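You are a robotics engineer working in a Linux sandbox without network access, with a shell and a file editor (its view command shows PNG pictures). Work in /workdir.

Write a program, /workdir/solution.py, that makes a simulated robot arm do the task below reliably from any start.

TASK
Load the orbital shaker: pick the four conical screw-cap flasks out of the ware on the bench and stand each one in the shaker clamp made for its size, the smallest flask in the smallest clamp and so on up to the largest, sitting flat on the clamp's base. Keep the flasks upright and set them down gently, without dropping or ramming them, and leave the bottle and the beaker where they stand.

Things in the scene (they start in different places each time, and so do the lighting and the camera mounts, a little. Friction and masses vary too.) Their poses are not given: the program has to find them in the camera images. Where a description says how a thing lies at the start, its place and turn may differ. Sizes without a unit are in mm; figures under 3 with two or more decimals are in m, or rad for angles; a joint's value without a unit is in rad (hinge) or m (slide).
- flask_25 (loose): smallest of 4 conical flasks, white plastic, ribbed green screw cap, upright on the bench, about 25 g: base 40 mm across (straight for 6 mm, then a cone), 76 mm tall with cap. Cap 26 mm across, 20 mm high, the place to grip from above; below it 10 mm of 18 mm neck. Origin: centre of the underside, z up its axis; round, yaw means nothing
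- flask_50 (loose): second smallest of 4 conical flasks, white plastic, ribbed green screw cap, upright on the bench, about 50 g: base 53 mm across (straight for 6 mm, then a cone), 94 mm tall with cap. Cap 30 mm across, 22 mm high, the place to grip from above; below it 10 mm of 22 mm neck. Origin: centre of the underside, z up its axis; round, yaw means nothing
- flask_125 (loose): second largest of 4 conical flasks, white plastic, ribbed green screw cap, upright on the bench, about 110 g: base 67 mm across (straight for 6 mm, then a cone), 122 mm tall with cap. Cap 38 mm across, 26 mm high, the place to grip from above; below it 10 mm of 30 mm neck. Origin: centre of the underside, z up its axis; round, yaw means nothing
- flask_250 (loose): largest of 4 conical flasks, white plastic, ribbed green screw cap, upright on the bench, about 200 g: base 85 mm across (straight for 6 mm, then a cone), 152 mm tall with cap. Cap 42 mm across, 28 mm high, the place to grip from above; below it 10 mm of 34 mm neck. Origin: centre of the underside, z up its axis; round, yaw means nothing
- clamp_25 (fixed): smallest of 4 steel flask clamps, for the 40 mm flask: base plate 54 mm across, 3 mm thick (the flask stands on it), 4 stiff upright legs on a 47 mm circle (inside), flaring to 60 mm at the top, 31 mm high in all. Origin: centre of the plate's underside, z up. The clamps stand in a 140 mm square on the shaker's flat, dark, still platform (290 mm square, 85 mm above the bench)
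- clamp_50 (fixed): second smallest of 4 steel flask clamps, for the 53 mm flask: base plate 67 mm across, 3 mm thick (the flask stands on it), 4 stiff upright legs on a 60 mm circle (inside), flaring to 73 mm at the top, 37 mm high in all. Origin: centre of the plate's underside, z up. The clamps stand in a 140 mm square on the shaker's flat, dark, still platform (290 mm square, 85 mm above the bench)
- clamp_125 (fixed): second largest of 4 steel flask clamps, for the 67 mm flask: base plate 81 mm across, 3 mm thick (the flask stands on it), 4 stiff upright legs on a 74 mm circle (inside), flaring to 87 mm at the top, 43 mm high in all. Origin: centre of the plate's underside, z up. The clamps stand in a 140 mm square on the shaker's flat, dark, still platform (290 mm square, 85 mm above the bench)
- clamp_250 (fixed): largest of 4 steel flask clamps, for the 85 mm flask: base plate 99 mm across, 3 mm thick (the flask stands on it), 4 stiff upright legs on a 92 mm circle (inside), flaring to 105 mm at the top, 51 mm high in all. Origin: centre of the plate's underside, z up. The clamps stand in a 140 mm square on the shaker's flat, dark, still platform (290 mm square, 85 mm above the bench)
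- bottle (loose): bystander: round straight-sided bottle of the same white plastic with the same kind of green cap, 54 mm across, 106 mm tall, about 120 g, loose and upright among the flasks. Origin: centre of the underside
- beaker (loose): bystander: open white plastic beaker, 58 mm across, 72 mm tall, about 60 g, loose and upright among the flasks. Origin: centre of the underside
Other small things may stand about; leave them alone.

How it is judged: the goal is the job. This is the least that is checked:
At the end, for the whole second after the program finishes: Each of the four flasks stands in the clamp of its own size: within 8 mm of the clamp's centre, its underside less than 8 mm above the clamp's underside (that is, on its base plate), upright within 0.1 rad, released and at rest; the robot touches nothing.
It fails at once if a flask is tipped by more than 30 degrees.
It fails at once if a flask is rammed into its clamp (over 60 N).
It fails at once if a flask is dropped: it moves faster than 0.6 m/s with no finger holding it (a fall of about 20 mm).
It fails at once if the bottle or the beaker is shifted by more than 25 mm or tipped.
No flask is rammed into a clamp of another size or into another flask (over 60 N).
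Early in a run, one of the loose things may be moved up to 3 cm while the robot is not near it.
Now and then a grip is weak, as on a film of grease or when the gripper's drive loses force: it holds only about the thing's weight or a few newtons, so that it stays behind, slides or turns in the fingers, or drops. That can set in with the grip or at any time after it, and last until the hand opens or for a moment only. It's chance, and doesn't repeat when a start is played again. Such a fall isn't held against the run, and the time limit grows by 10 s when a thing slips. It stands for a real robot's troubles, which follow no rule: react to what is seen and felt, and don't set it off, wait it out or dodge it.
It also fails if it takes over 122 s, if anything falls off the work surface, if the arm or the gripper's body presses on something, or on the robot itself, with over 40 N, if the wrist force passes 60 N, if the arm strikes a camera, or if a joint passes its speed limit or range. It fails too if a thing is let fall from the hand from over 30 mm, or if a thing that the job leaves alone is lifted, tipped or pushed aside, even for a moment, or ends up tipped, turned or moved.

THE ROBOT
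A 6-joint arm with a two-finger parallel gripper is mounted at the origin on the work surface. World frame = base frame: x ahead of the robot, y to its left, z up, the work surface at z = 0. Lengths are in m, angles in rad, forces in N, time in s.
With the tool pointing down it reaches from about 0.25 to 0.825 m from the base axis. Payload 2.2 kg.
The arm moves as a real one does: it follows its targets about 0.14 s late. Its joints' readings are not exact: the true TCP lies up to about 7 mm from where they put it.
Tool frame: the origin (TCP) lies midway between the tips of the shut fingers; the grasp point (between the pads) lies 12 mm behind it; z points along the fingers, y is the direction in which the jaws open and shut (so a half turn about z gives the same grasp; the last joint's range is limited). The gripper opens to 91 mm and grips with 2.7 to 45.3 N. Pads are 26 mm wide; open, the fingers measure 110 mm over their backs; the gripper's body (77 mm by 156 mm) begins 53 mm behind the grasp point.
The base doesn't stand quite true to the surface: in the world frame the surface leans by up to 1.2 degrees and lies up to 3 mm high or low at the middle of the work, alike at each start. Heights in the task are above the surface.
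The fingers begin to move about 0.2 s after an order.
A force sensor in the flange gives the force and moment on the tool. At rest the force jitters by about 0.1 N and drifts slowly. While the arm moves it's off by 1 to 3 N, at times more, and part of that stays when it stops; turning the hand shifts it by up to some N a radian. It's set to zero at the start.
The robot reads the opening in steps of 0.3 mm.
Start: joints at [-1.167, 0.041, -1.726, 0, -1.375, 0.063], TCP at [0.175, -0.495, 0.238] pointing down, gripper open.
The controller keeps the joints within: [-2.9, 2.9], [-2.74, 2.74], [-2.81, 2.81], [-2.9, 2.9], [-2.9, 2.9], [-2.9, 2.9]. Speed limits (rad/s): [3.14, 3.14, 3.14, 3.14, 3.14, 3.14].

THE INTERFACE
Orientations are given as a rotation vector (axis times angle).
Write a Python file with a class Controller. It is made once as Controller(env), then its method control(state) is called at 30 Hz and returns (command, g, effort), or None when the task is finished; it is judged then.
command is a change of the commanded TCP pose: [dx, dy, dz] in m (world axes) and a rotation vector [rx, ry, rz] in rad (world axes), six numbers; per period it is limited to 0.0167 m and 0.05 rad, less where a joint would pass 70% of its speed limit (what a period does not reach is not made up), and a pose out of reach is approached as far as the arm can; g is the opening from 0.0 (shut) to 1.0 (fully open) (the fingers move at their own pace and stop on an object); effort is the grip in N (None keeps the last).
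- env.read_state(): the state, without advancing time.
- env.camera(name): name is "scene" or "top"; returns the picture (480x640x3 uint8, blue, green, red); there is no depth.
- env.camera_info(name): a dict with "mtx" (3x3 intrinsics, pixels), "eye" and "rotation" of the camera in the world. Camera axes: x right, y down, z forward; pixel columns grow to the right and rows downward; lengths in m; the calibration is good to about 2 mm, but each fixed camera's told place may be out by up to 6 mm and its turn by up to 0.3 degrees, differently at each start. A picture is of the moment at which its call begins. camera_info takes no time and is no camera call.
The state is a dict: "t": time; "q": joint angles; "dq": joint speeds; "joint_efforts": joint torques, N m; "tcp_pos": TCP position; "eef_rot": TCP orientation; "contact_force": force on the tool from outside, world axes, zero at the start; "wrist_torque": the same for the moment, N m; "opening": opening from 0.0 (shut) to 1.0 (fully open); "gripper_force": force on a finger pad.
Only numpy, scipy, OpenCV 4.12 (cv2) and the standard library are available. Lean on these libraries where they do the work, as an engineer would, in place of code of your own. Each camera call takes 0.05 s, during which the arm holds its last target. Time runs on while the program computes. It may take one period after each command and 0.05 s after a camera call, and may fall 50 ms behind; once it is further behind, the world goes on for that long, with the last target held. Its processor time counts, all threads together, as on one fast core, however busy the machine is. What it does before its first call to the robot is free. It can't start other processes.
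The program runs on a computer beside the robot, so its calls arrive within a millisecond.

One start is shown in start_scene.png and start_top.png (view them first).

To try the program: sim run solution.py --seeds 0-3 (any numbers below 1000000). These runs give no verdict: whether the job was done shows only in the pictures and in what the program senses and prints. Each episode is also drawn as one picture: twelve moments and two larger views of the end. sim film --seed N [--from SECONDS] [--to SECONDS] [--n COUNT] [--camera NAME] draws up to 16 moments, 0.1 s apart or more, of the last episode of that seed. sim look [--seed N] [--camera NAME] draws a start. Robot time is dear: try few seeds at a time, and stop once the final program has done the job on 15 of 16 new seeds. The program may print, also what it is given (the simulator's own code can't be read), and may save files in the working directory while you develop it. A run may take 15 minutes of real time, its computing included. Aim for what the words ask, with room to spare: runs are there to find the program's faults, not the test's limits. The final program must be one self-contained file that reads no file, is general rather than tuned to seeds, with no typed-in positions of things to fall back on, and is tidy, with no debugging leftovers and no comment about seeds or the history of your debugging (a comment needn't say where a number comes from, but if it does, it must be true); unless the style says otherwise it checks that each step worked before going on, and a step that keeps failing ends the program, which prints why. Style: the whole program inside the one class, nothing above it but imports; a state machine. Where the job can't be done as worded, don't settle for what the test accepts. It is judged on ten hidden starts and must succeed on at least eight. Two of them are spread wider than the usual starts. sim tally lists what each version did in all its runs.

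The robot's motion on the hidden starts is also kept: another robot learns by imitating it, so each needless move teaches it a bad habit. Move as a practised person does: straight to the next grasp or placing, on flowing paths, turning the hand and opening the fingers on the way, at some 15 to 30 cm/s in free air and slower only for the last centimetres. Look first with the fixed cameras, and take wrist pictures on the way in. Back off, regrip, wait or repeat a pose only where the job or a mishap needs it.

View /workdir/start_scene.png

View /workdir/start_top.png

```bash
cd /workdir; ls -la; sim --help; sim run --help; sim look --help; python -c "import numpy,scipy,cv2,sys;print(sys.version,numpy.__version__,scipy.__version__)"; nproc
```

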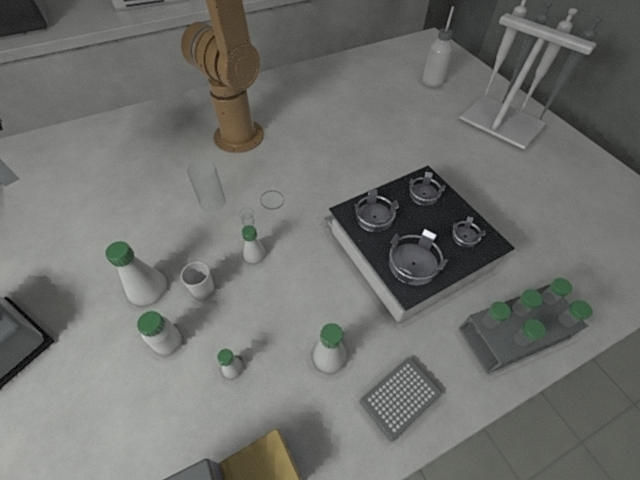

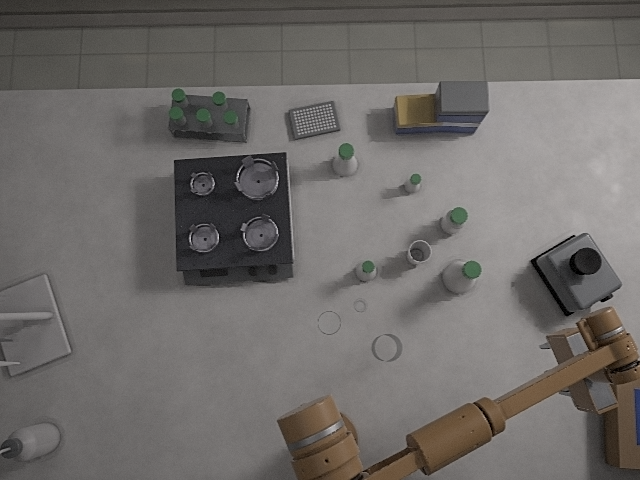

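```text
total 784
drwxr-xr-x  3 agent agent   4096 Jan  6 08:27 .
drwxr-xr-x 23 root  root    4096 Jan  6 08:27 ..
drwxr-xr-x  2 agent agent   4096 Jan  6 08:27 pics
-rw-r--r--  1 agent agent 397142 Jan  1  1970 start_scene.png
-rw-r--r--  1 agent agent 392943 Jan  1  1970 start_top.png
usage: sim [-h] {run,look,film,tally} ...

positional arguments:
  {run,look,film,tally}

options:
  -h, --help            show this help message and exit
usage: sim run [-h] [--seeds SEEDS] [--film] program

positional arguments:
  program

options:
  -h, --help     show this help message and exit
  --seeds SEEDS
  --film
usage: sim look [-h] [--seed SEED] [--camera CAMERA]

options:
  -h, --help       show this help message and exit
  --seed SEED
  --camera CAMERA
3.13.15 (main, Aug  5 2026, 12:25:43) [GCC 15.3.0] 2.3.5 1.16.1
4
```

```bash
cd /workdir; mkdir -p data; cat > cap.py <<'E'
import numpy as np, cv2, pickle, time, os
class Controller:
    def __init__(s, env):
        s.env=env
    def control(s, st):
        d={'st':st}
        for n in ('scene','top'):
            d[n]=[s.env.camera(n) for _ in range(3)]; d[n+'_info']=s.env.camera_info(n)
        print(st, d['scene_info'], d['top_info'], s.env.read_state()['t'])
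        k=len(os.listdir('data'))
        pickle.dump(d,open('data/%02d.pkl'%k,'wb'))
        return None
E
sim run cap.py --seeds 0-1; ls data pics; sim look --seed 2; sim tally
```

```text
seed 0: ran (1.6 s)
  peaks (forces smoothed over 0.04 s; joint_speed as a share of its limit): {'wrist_N': 0.01, 'joint_speed': 0.0}
  printed:
    {'t': 0.0, 'q': array([-1.16739549e+00,  4.16352415e-02, -1.72704889e+00,  1.33557369e-04,
           -1.37457901e+00,  6.25975122e-02]), 'dq': array([ 0.00175114, -0.0010535 , -0.00461872, -0.00083939, -0.0026405 ,
           -0.0004463 ]), 'joint_efforts': array([-5.74140630e-02, -2.00987695e+01,  1.26705195e+01, -4.74225846e-01,
           -6.53144189e-02,  6.05274713e-03]), 'tcp_pos': array([ 0.17535765, -0.49441678,  0.2376408 ]), 'eef_rot': array([-2.56514451e+00,  1.81202273e+00,  2.12510718e-03]), 'contact_force': array([0., 0., 0.]), 'wrist_torque': array([-3.19994724e-05, -4.50242800e-04,  2.72356552e-04]), 'gripper_force': 0.0, 'opening': 1.0005913272010512} {'mtx': array([[368.48928484,   0.        , 322.91567172],
           [  0.        , 368.48928484, 240.99240411],
           [  0.        ,   0.        ,   1.        ]]), 'eye': array([ 0.88744834, -0.18248078,  0.75879504]), 'rotation': array([-2.23464796, -1.39319364,  0.40373576])} {'mtx': array([[586.79879342,   0.        , 327.21332147],
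           [  0.        , 586.79879342, 238.53268229],
           [  0.        ,   0.        ,   1.        ]]), 'eye': array([0.19478216, 0.01192053, 1.514217  ]), 'rotation': array([-2.08947154,  2.1343183 , -0.23676056])} 0.3
seed 1: ran (1.6 s)
  peaks (forces smoothed over 0.04 s; joint_speed as a share of its limit): {'wrist_N': 0.01, 'joint_speed': 0.0}
  printed:
    {'t': 0.0, 'q': array([-1.16739419e+00,  4.16364296e-02, -1.72705070e+00,  1.32266946e-04,
           -1.37457865e+00,  6.26009413e-02]), 'dq': array([-0.00068029,  0.0006605 , -0.00410014,  0.00047762,  0.00412543,
            0.00262162]), 'joint_efforts': array([-5.41001276e-02, -2.01188089e+01,  1.26780830e+01, -4.71956367e-01,
           -4.84273415e-02,  1.41709826e-02]), 'tcp_pos': array([ 0.17535769, -0.49441613,  0.23763931]), 'eef_rot': array([-2.56514256e+00,  1.81202497e+00,  2.12966879e-03]), 'contact_force': array([0., 0., 0.]), 'wrist_torque': array([0.00521857, 0.00347885, 0.00196641]), 'gripper_force': 0.0, 'opening': 1.0005913272010512} {'mtx': array([[368.48928484,   0.        , 322.91567172],
           [  0.        , 368.48928484, 240.99240411],
           [  0.        ,   0.        ,   1.        ]]), 'eye': array([ 0.89106506, -0.2064778 ,  0.72222985]), 'rotation': array([-2.2327416 , -1.31098245,  0.40536109])} {'mtx': array([[586.79879342,   0.        , 327.21332147],
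           [  0.        , 586.79879342, 238.53268229],
           [  0.        ,   0.        ,   1.        ]]), 'eye': array([0.1761435 , 0.02236644, 1.53562721]), 'rotation': array([-2.06837756,  2.14530869, -0.23684769])} 0.3
2 run
data:
00.pkl
01.pkl

pics:
picture: /workdir/pics/look_1.png
version 1, cap.py: 2 runs, on seeds 0-1; peak wrist force 0 N, highest fall 0 mm, largest shift of a thing to be left alone 0 mm
The program as it stands hasn't run.
```

```bash
cd /workdir; for s in 3 4 5 6 7 8; do sim look --seed $s --camera top; sim look --seed $s --camera scene; done; python -c "
import cv2,glob
for f in sorted(glob.glob('pics/*')): print(f,cv2.imread(f).shape)
import pickle,numpy as np
d=pickle.load(open('data/00.pkl','rb'))
print(np.std(d['top'][0].astype(float)-d['top'][1])/1.41)
"
```

View /workdir/pics/look_1.png

```text
picture: /workdir/pics/look_2.png
picture: /workdir/pics/look_3.png
picture: /workdir/pics/look_4.png
picture: /workdir/pics/look_5.png
picture: /workdir/pics/look_6.png
picture: /workdir/pics/look_7.png
picture: /workdir/pics/look_8.png
picture: /workdir/pics/look_9.png
picture: /workdir/pics/look_10.png
picture: /workdir/pics/look_11.png
picture: /workdir/pics/look_12.png
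picture: /workdir/pics/look_13.png
pics/look_1.png (480, 640, 3)
pics/look_10.png (480, 640, 3)
pics/look_11.png (480, 640, 3)
pics/look_12.png (480, 640, 3)
pics/look_13.png (480, 640, 3)
pics/look_2.png (480, 640, 3)
pics/look_3.png (480, 640, 3)
pics/look_4.png (480, 640, 3)
pics/look_5.png (480, 640, 3)
pics/look_6.png (480, 640, 3)
pics/look_7.png (480, 640, 3)
pics/look_8.png (480, 640, 3)
pics/look_9.png (480, 640, 3)
2.2003711579902654
```

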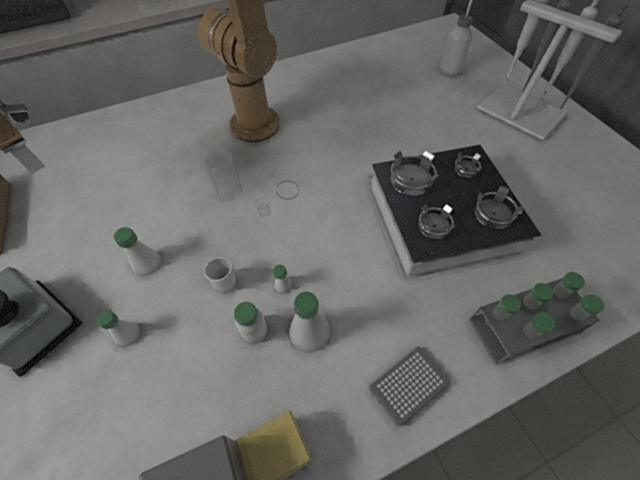

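```bash
cd /workdir; python -c "
import cv2,numpy as np
t=[cv2.imread(f'pics/look_{i}.png') for i in range(2,14)]
cv2.imwrite('m1.png',np.vstack([np.hstack(t[0:6:2]),np.hstack(t[1:6:2])]))
cv2.imwrite('m2.png',np.vstack([np.hstack(t[6:12:2]),np.hstack(t[7:12:2])]))
import pickle
d=pickle.load(open('data/00.pkl','rb'))
a=cv2.resize(d['top'][0][100:320,140:520],None,fx=4,fy=4,interpolation=cv2.INTER_CUBIC)
b=cv2.resize(d['scene'][0][140:400,140:520],None,fx=4,fy=4,interpolation=cv2.INTER_CUBIC)
cv2.imwrite('m3.png',np.vstack([a,b]))
"
```

View /workdir/m1.png

View /workdir/m2.png

View /workdir/m3.png

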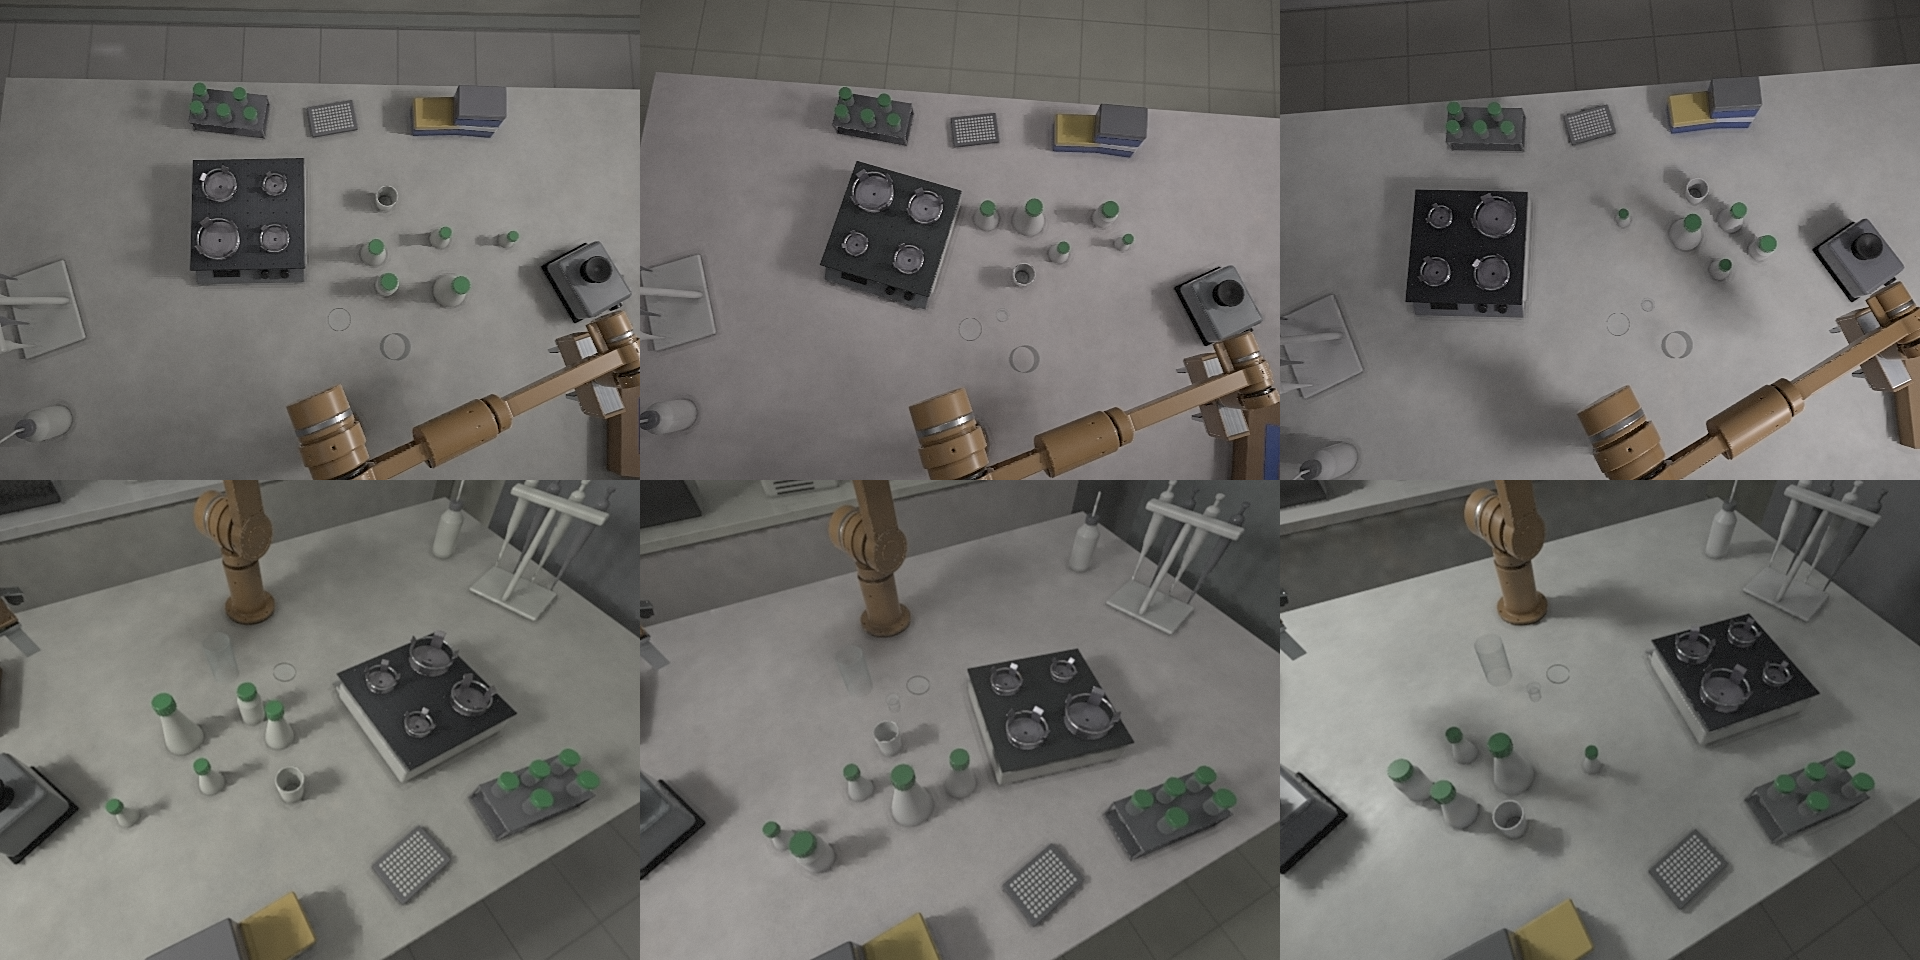

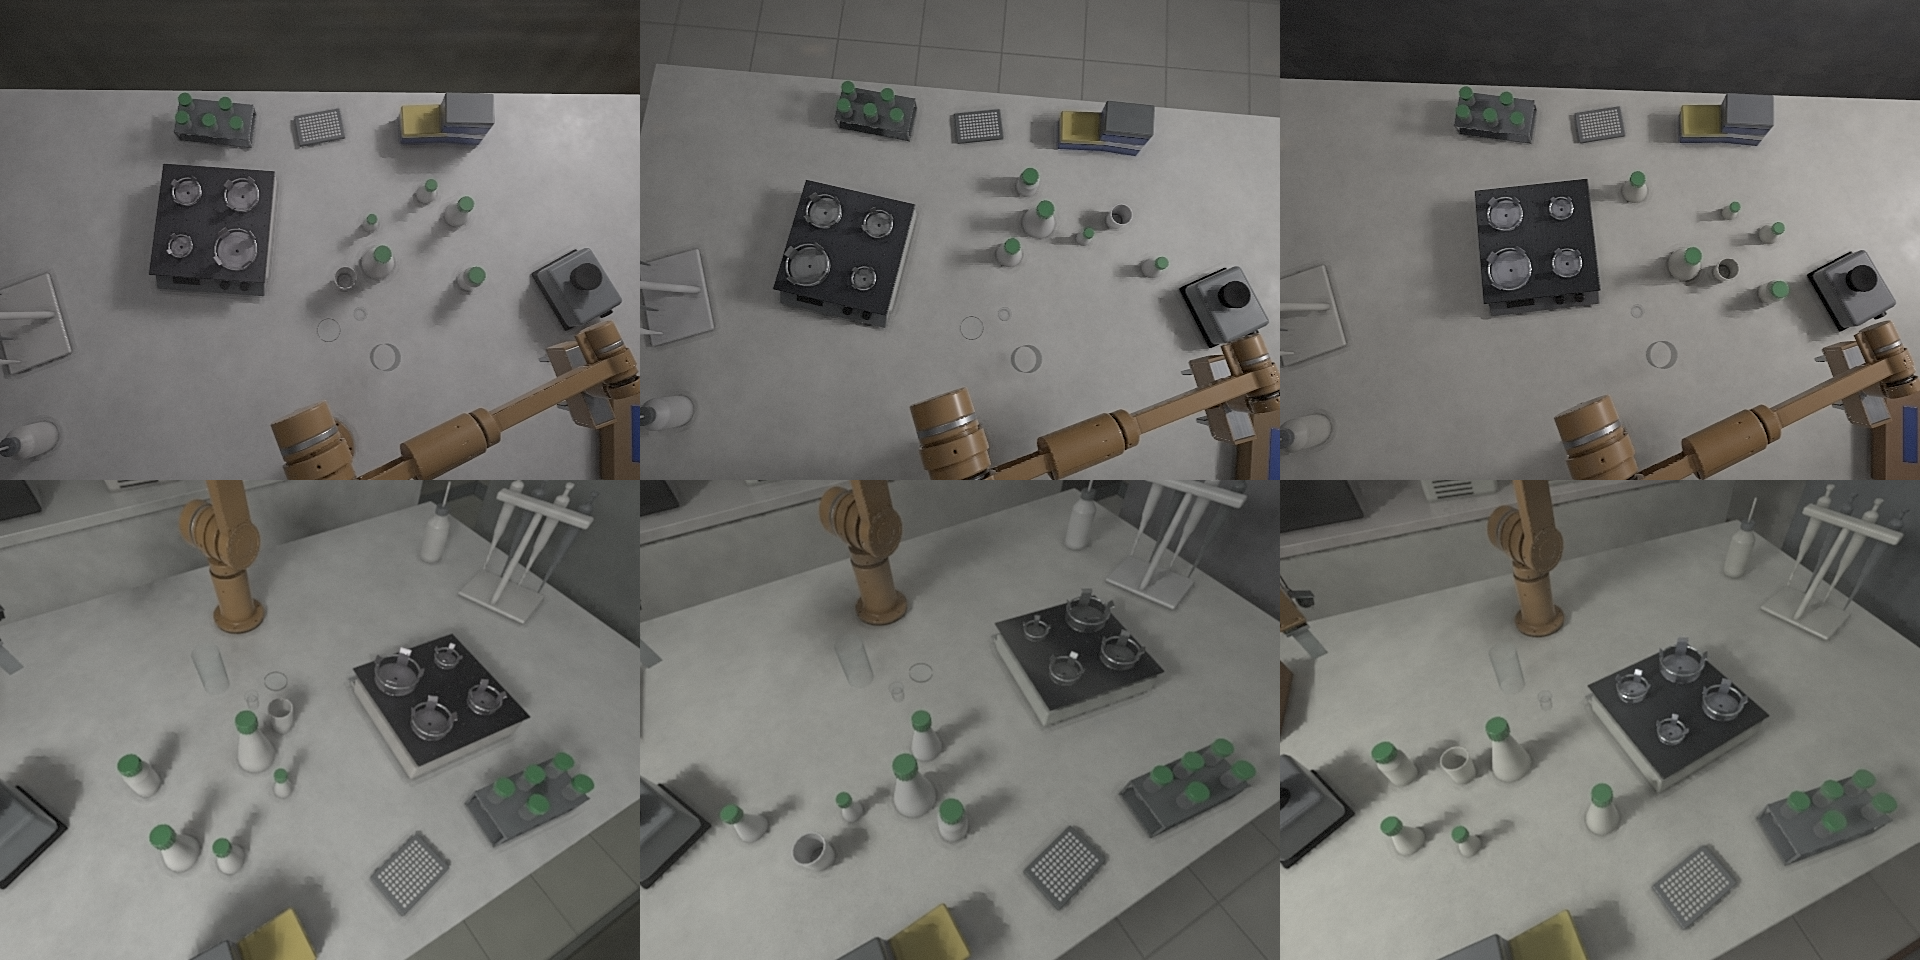

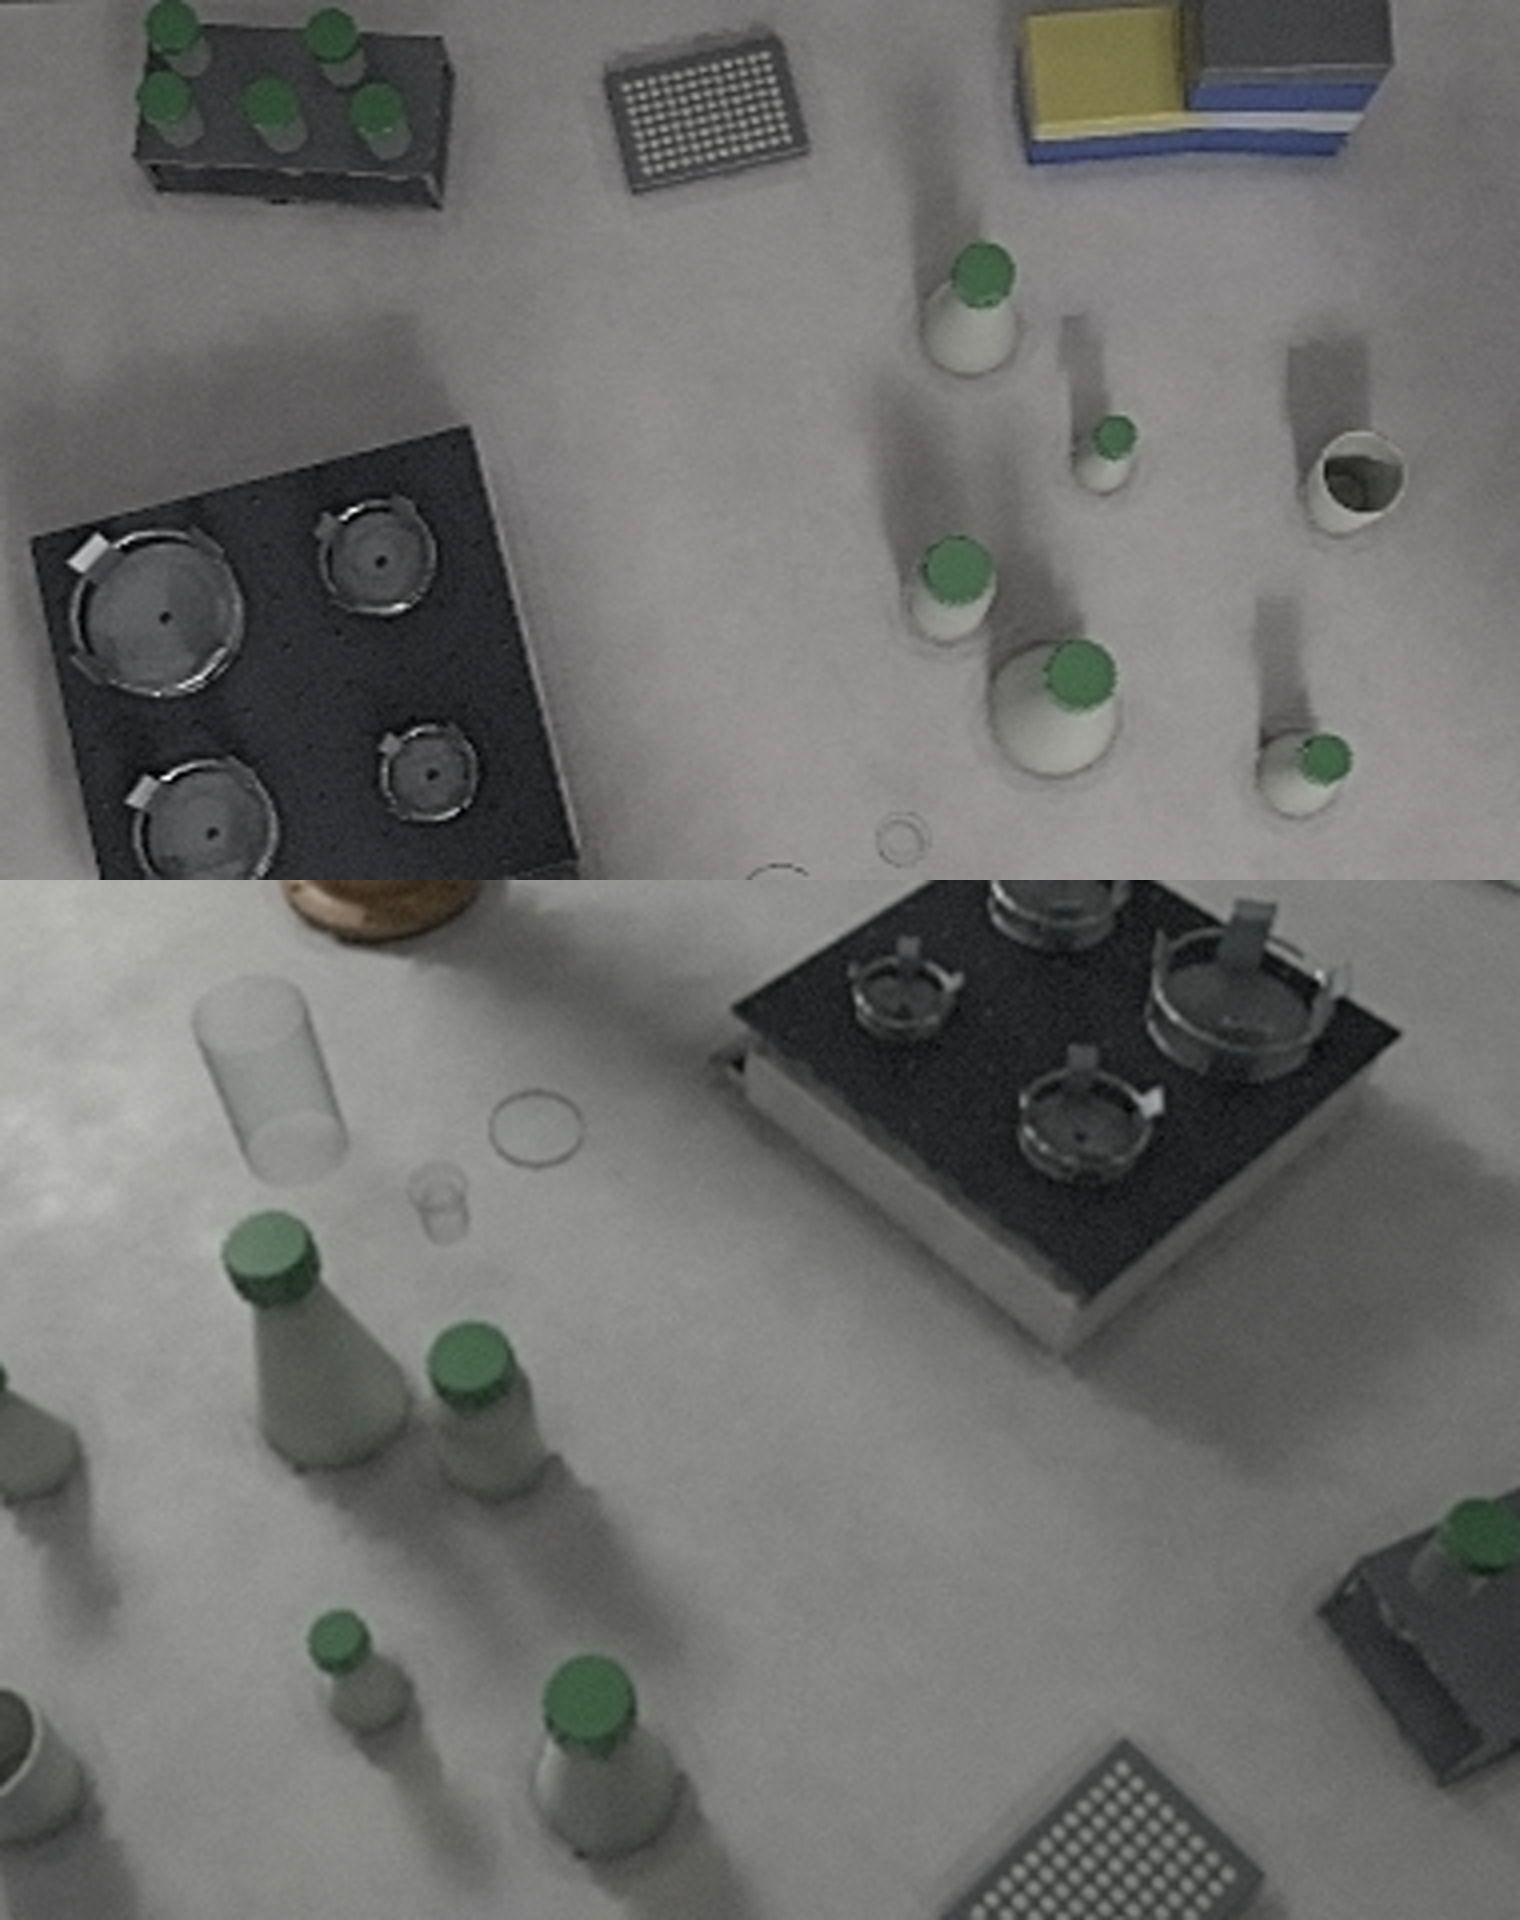

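```bash
cd /workdir; sed -i 's/range(3)/range(1)/; /print(st/d' cap.py; sim run cap.py --seeds 2-9 | grep -c ran
cat > lib.py <<'E'
import numpy as np, cv2, pickle
from scipy.spatial.transform import Rotation as Rot
def load(k): return pickle.load(open('data/%02d.pkl'%k,'rb'))
def proj(info,P):
    R=Rot.from_rotvec(info['rotation']).as_matrix()
    c=(np.asarray(P)-info['eye'])@R
    u=c@info['mtx'].T
    return u[...,:2]/u[...,2:]
def back(info,uv,z):
    R=Rot.from_rotvec(info['rotation']).as_matrix()
    uv=np.asarray(uv,float)
    d=np.concatenate([uv,np.ones(uv.shape[:-1]+(1,))],-1)@np.linalg.inv(info['mtx']).T@R.T
    return info['eye']+d*((z-info['eye'][2])/d[...,2:])
E
python -c "
from lib import *
rows=[]
for k in range(4):
    d=load(k); r=[]
    for n in ('top','scene'):
        X,Y=np.meshgrid(np.arange(0.72,0.25,-.001),np.arange(.47,0,-.001),indexing='ij')
        uv=proj(d[n+'_info'],np.dstack([X,Y,X*0+.088])).astype('f')
        r.append(cv2.convertScaleAbs(cv2.remap(d[n][0],uv,None,cv2.INTER_CUBIC),alpha=1.8))
    rows.append(np.vstack(r))
cv2.imwrite('m1.png',np.hstack(rows))
d=load(0)
for n,(x,y) in (('top',(379,242)),('scene',(258,352))):
    im=d[n][0].astype(int)
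    print(im[y,x-12:x+14].T)
"
```

View /workdir/m1.png

```text
8
[[ 90 107  85  64  60  85  81  79  79  76  75  76  80  78  76  74  79  76
   77  77  83  89  82  86  89  88]
 [ 93 110  91  74  75 105 104 105 105 102 102 102 107 104 103 101 105 101
  100  97  97  99  88  89  90  89]
 [ 93 109  86  64  59  83  77  75  74  72  71  71  76  74  72  70  75  72
   74  76  82  90  84  88  91  91]]
[[115 123 128 135 129 131 127 128 133 130 133 132 131 129 130 125 130 130
  126 129 124 126 125 122 125 121]
 [117 125 130 137 131 134 130 131 135 133 135 135 133 132 133 128 132 132
  129 132 127 128 127 124 128 123]
 [117 125 130 136 131 133 129 130 135 132 134 134 132 131 132 127 131 131
  128 131 126 128 126 123 127 122]]
```

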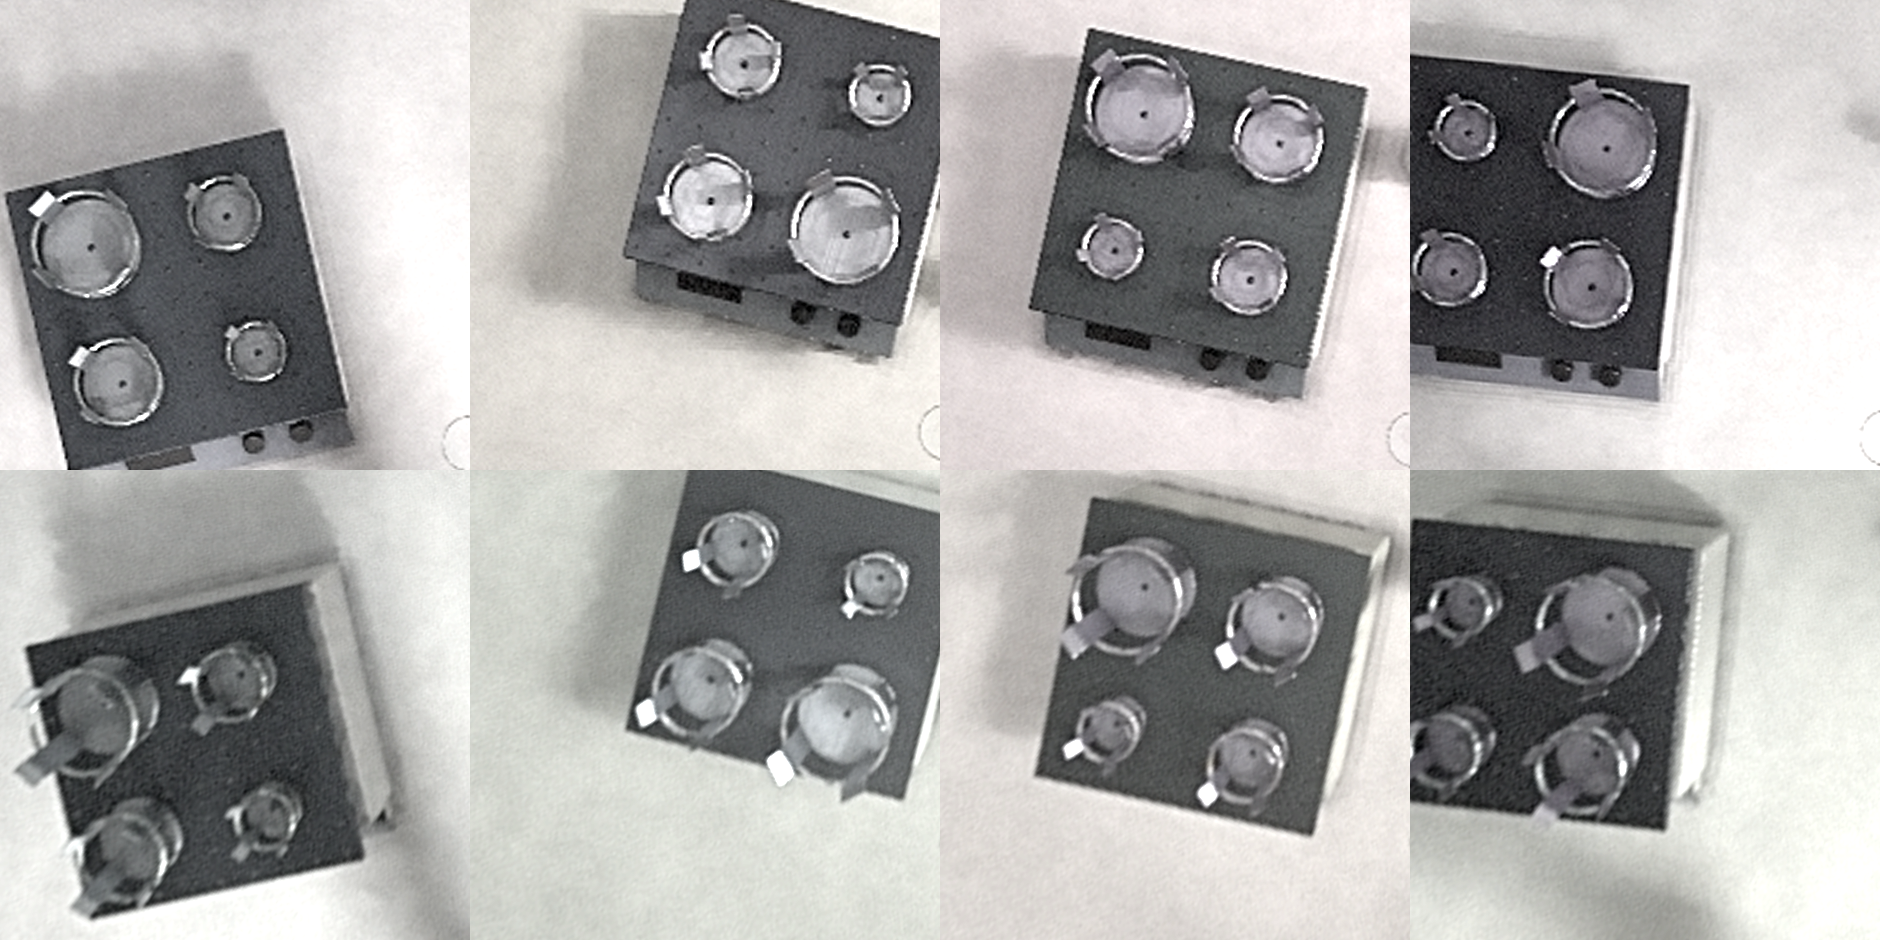

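```bash
cd /workdir; cat > p1.py <<'E'
from lib import *
from scipy import ndimage as ni, optimize as op
import time
def rect(img,info,c,half,z,step):
    g=np.arange(-half,half+step/2,step)
    X,Y=np.meshgrid(c[0]+g,c[1]+g)
    uv=proj(info,np.dstack([X,Y,X*0+z])).astype('f')
    return cv2.remap(img,uv,None,cv2.INTER_CUBIC,borderMode=cv2.BORDER_REPLICATE)
def rot(a): return np.array([[np.cos(a),-np.sin(a)],[np.sin(a),np.cos(a)]])
def coarse(gray,info):
    st=.005;c=np.array([.45,0]);H=.75
    im=np.log(rect(cv2.GaussianBlur(gray,(0,0),.8),info,c,H,.085,st)+5)
    g=np.arange(-45,46)*st;X,Y=np.meshgrid(g,g);best=(-9,)
    for a in np.radians(np.arange(-45,45,3)):
        u=X*np.cos(a)+Y*np.sin(a);v=-X*np.sin(a)+Y*np.cos(a);m=np.maximum(abs(u),abs(v))
        i=((m<.145)&((m>.125)|(np.minimum(abs(u),abs(v))<.018)));o=(m>.145)&(m<.165)
        r=cv2.matchTemplate(im,(o/o.sum()-i/i.sum()).astype('f'),cv2.TM_CCORR)
        _,mx,_,l=cv2.minMaxLoc(r)
        if mx>best[0]:best=(mx,c[0]-H+(l[0]+45)*st,c[1]-H+(l[1]+45)*st,a)
    return best
def edges(gray,info,p,reach):
    s=np.linspace(-.13,.13,27);n=np.arange(-reach,reach+1e-9,.0005);out=[]
    for k in range(4):
        R=rot(p[2]+k*np.pi/2)
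        xy=p[:2]+np.stack(np.broadcast_arrays(.145+n[None],s[:,None]),-1)@R.T
        uv=proj(info,np.dstack([xy,xy[...,0]*0+.085])).astype('f')
        pr=cv2.remap(gray,uv,None,cv2.INTER_CUBIC)
        gr=ni.gaussian_filter1d(pr,3,axis=1,order=1)
        j=gr.argmax(1);out.append(xy[np.arange(27),j])
    out=np.array(out)
    def res(q): return np.concatenate([(out[k]-q[:2])@rot(q[2]+k*np.pi/2)[:,0]-.145-q[3] for k in range(4)])
    r=op.least_squares(res,np.r_[p[:3],0],loss='cauchy',f_scale=.001)
    return r.x,np.median(abs(r.fun))
def dots(gray,info,p):
    o=[];q=[]
    for k in range(4):
        c=p[:2]+rot(p[2]+k*np.pi/2)@[.07,.07]
        im=rect(gray,info,c,.02,.089,.0005)
        L=ni.gaussian_laplace(im,5)[28:53,28:53]
        j,i=np.unravel_index(L.argmax(),L.shape)
        o.append(np.array([i-12,j-12])*.5);q.append(L.max()*25)
    return np.array(o),np.array(q)
if __name__=='__main__':
  np.set_printoptions(precision=1,suppress=True,linewidth=200)
  for k in range(10):
    d=load(k);t=time.time()
    g=cv2.cvtColor(d['top'][0],cv2.COLOR_BGR2GRAY).astype('f')
    b=coarse(g,d['top_info']);p=np.array(b[1:]);print(k,round(b[0],2),round(time.time()-t,2))
    for n in('top','scene'):
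        g=cv2.cvtColor(d[n][0],cv2.COLOR_BGR2GRAY).astype('f')
        p,e=edges(g,d[n+'_info'],p,.02 if n=='scene' else .008);p,e=edges(g,d[n+'_info'],p,.004)
        o,q=dots(g,d[n+'_info'],p)
        print('  ',n,p*[1e3,1e3,57.3,1e3],round(e*1e3,2),o.ravel(),q)
E
python p1.py
```

```text
0 0.67 0.03
   top [420.9 295.4  13.   -1.5] 0.34 [-0.5  0.  -0.5  0.  -1.   1.  -1.   0.5] [42.1 42.1 35.1 41.3]
   scene [435.9 278.2  12.7  -1.9] 0.22 [-2.5  4.   6.  -1.5  6.  -0.5 -3.   3. ] [ 8.8  7.5 12.6 19.8]
1 0.46 0.03
   top [570.7 144.8 -14.   -0.9] 0.44 [-0.5  0.5 -1.   0.  -0.5  0.5  0.   1. ] [51.1 60.9 51.4 50.1]
   scene [563.1 143.3 -14.   -0.2] 0.33 [-1.   2.  -1.   1.  -1.5  0.5 -1.   1. ] [27.3 23.7 30.3 29.9]
2 0.59 0.03
   top [522.5 212.5 -12.1  -1.2] 0.52 [0.  0.5 0.5 0.  0.5 1.5 0.  1.5] [54.2 43.1 53.6 52.9]
   scene [524.  209.3 -12.2  -0. ] 0.69 [-3.5  2.  -3.   0.  -2.5  1.5 -3.5  2.5] [29.3 16.4 21.1 29.2]
3 0.95 0.03
   top [509.2 349.1  -6.2  -1.2] 0.37 [0.5 1.  1.  0.5 0.5 2.  0.  1.5] [33.9 39.4 38.5 45.3]
   scene [514.4 342.2  -6.1  -1.5] 0.31 [-2.5  3.5  4.  -6.  -0.5  3.  -2.5  5. ] [13.8 10.7 20.  25.7]
4 0.51 0.03
   top [541.  305.3 -11.5  -0.2] 0.62 [ 1.   0.   0.   0.  -0.5  1.   0.   0.5] [57.7 54.1 52.  51.8]
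   scene [538.9 303.2 -11.4  -1.3] 0.27 [-4.   2.  -2.   0.5 -2.   3.5 -5.   3.5] [20.6 19.3 25.8 25.9]
5 0.47 0.03
   top [540.2 224.8   2.3  -1.5] 0.61 [6.  1.  6.  0.5 6.  1.5 6.  2. ] [24.5 38.6 30.8 22.4]
   scene [552.9 224.8   2.5  -1.8] 0.19 [-2.   1.5  1.   0.5 -0.5  2.5 -2.5  3.5] [23.6 24.  32.1 31. ]
6 0.49 0.03
   top [550.3 284.   -3.3  -0.7] 0.48 [0.5 0.5 0.  0.5 0.  2.  0.  1. ] [50.2 43.8 41.6 46.6]
   scene [556.9 284.1  -3.2  -1.4] 0.36 [-1.5  2.   6.  -6.  -1.   2.  -2.   3. ] [23.2 25.  24.4 26.9]
7 0.63 0.03
   top [458.  322.   -7.6  -1. ] 0.37 [-0.5  1.   0.5  0.5  0.   1.5  0.   2. ] [47.6 47.7 42.9 46. ]
   scene [461.3 323.7  -8.1  -0.6] 0.71 [ 6.  -6.  -2.5  0.5  5.   0.5  5.5 -5.5] [18.9 10.4 13.8 14.8]
8 0.59 0.03
   top [496.  164.9   8.1  -0.7] 0.49 [-0.5  0.5 -0.5  0.   0.   1.  -0.5  0.5] [60.2 65.6 66.  58.6]
   scene [508.1 162.5   8.2  -1.8] 0.2 [-2.5  0.5  0.5 -0.5 -1.   2.5 -4.   3.5] [29.5 24.3 30.4 31.1]
9 0.54 0.03
   top [589.4 216.7   7.9  -0.6] 0.47 [0.  0.  0.  0.5 0.  1.  0.  0.5] [51.8 52.1 53.9 49.7]
   scene [581.5 215.7   8.2  -1.1] 0.4 [-1.   1.5  0.5  0.5 -1.   2.  -2.5  2.5] [33.2 32.6 33.  37.6]
```

```bash
cd /workdir; cat > p2.py <<'E'
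from p1 import *
def spots(gray,info,c):
    im=np.log(np.maximum(rect(gray,info,c,.15,.0885,.001),0)+10)
    im=cv2.GaussianBlur(im,(0,0),2.0)
    xx,yy,xy=[cv2.Sobel(im,-1,*o,ksize=3,scale=1) for o in((2,0),(0,2),(1,1))]
    return np.maximum((xx+yy)/2-np.hypot((xx-yy)/2,xy),0)
def search(S,a0,da,reach):
    best=[];S=np.sqrt(S)
    for a in a0+np.radians(np.arange(-da,da+.01,.5)):
        tot=sum(cv2.getRectSubPix(S,(2*reach+1,)*2,tuple(150+rot(a+k*np.pi/2)@[70,70])) for k in range(4))
        best.append((tot.max(),a,tot))
    m,a,tot=max(best,key=lambda b:b[0])
    j,i=np.unravel_index(tot.argmax(),tot.shape)
    t2=np.max([b[2] for b in best],0);cv2.circle(t2,(int(i),int(j)),6,0,-1)
    return np.array([i-reach,j-reach])*.001,a,m,t2.max()
def screws(d):
    g=cv2.cvtColor(d['top'][0],cv2.COLOR_BGR2GRAY).astype('f')
    b=coarse(g,d['top_info']);c=np.array(b[1:3]);a=b[3];out={}
    for n in('top','scene'):
        g=cv2.cvtColor(d[n][0],cv2.COLOR_BGR2GRAY).astype('f')
        S=spots(g,d[n+'_info'],c)
        sh,a,m,m2=search(S,a,4 if n=='top' else 1,25)
        P=[];E=[]
        for k in range(4):
            p=sh*1000+rot(a+k*np.pi/2)@[70,70];p0=p.copy()
            for it in range(3):
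                w=cv2.getRectSubPix(S,(7,7),tuple(150+p));w=w**2
                p=p+np.array(ni.center_of_mass(w))[::-1]-3
            P.append(c+p/1000);E.append(p-p0)
        E=np.array(E);P=np.array(P)
        if __name__=='__main__':print('  ',n,P.mean(0)*1000,round(a*57.3,1),'%.2f %.2f'%(m,m2),(E-E.mean(0)).ravel(),np.linalg.norm(P-np.roll(P,1,0),axis=1).mean()*1000)
        out[n]=proj(d[n+'_info'],np.c_[P,[.0885]*4]);c=c+sh
    return out
def green(img):
    f=img.astype('f');return (f[...,1]-(f[...,0]+f[...,2])/2)
if __name__=='__main__':
  np.set_printoptions(precision=1,suppress=True,linewidth=200)
  for k in range(10):
    d=load(k);print(k);screws(d)
  rows=[]
  for k in (0,3,5):
    d=load(k);r=[]
    for n in('top','scene'):
        f=d[n][0].astype('f');G=green(d[n][0]);N=G/(f[...,1]+10)
        r.append(np.hstack([np.clip(G*4,0,255),np.clip(N*500,0,255)])[80:400])
    rows.append(np.vstack(r))
  cv2.imwrite('m1.png',np.vstack(rows))
E
python p2.py
```

View /workdir/m1.png

```text
0
   top [420.3 295.9] 13.0 2.05 0.74 [ 0.3 -0.5  0.3 -0.4 -0.2  0.5 -0.3  0.3] 139.4868172973279
   scene [nan nan] 13.0 0.66 0.64 [nan nan nan nan nan nan nan nan] nan
1
   top [570.2 145.4] -14.0 2.38 0.76 [-0.2 -0.1 -0.4 -0.6  0.   0.2  0.6  0.5] 139.72556729561683
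   scene [561.8 144.5] -14.0 1.52 0.71 [ 0.1  0.8  0.2 -0.1 -0.2 -0.6 -0.  -0.1] 140.32051141334733
2
   top [522.9 213.5] -12.0 2.29 0.79 [-0.3 -0.3  0.4 -1.   0.4  0.8 -0.4  0.5] 138.968767024368
   scene [520.5 211.1] -12.0 1.42 0.72 [-0.1  0.3  0.3 -1.2  0.5  0.3 -0.8  0.6] 139.12167070827897
3
   top [509.8 350.5] -6.0 2.31 0.78 [ 0.3 -0.4  0.7 -0.7 -0.2  1.  -0.8  0.1] 139.27709988254108
   scene [513.3 345.8] -5.5 1.05 0.53 [-0.8 -0.6  3.5 -1.2 -0.3  0.7 -2.4  1. ] 137.65778337368133
4
   top [541.1 305.8] -12.0 2.37 0.76 [ 0.5  0.1 -0.8 -0.4 -0.2 -0.1  0.5  0.5] 140.23176908558221
   scene [535.4 306. ] -11.5 1.29 0.58 [-0.7 -0.1  0.9 -1.6  1.1  0.8 -1.3  0.9] 138.07554169756634
5
   top [549.  226.3] 2.5 2.05 0.96 [-0.2 -0.  -0.  -0.6  0.2  0.5  0.   0.2] 139.61276969101968
   scene [551.6 227.1] 2.5 1.28 0.57 [-1.  -0.6  2.1 -1.3  0.4  0.7 -1.5  1.3] 137.79151663417505
6
   top [550.5 285.3] -3.5 2.20 0.78 [ 0.1 -0.1 -0.1 -0.7  0.1  0.6 -0.1  0.2] 139.59135027186434
   scene [555.7 287.2] -3.5 1.22 0.46 [-0.7 -0.1  1.1  0.8  0.4 -1.1 -0.8  0.4] 139.6598816232717
7
   top [458.3 323.4] -7.5 2.15 0.70 [-0.2 -0.4  0.5 -0.5 -0.4  0.3  0.1  0.7] 139.44596198122315
   scene [456.7 326.2] -8.0 0.79 0.45 [-0.7 -0.1  2.1 -1.4 -0.4  1.  -0.9  0.5] 138.53044683920757
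8
   top [495.6 165.4] 8.0 2.61 0.81 [-0.3  0.2  0.  -0.5  0.4  0.3 -0.1  0. ] 139.66003939216043
   scene [506.  164.2] 8.5 0.97 0.54 [-0.5 -1.1  2.5 -1.5  0.3  1.  -2.4  1.6] 137.17009461600853
9
   top [589.6 217.5] 8.0 2.46 0.85 [-0.3 -0.5  0.   0.1 -0.1  0.7  0.3 -0.3] 139.79923470842957
   scene [580.3 217.7] 8.0 1.69 0.66 [-0.4  0.1  1.  -1.1  0.3  0.1 -1.   0.9] 138.8793129823707
scipy/ndimage/_measurements.py:1550: RuntimeWarning: invalid value encountered in scalar divide
  results = [sum_labels(input * grids[dir].astype(float), labels, index) / normalizer
[ WARN:0@0.594] global loadsave.cpp:1063 imwrite_ Unsupported depth image for selected encoder is fallbacked to CV_8U.
```

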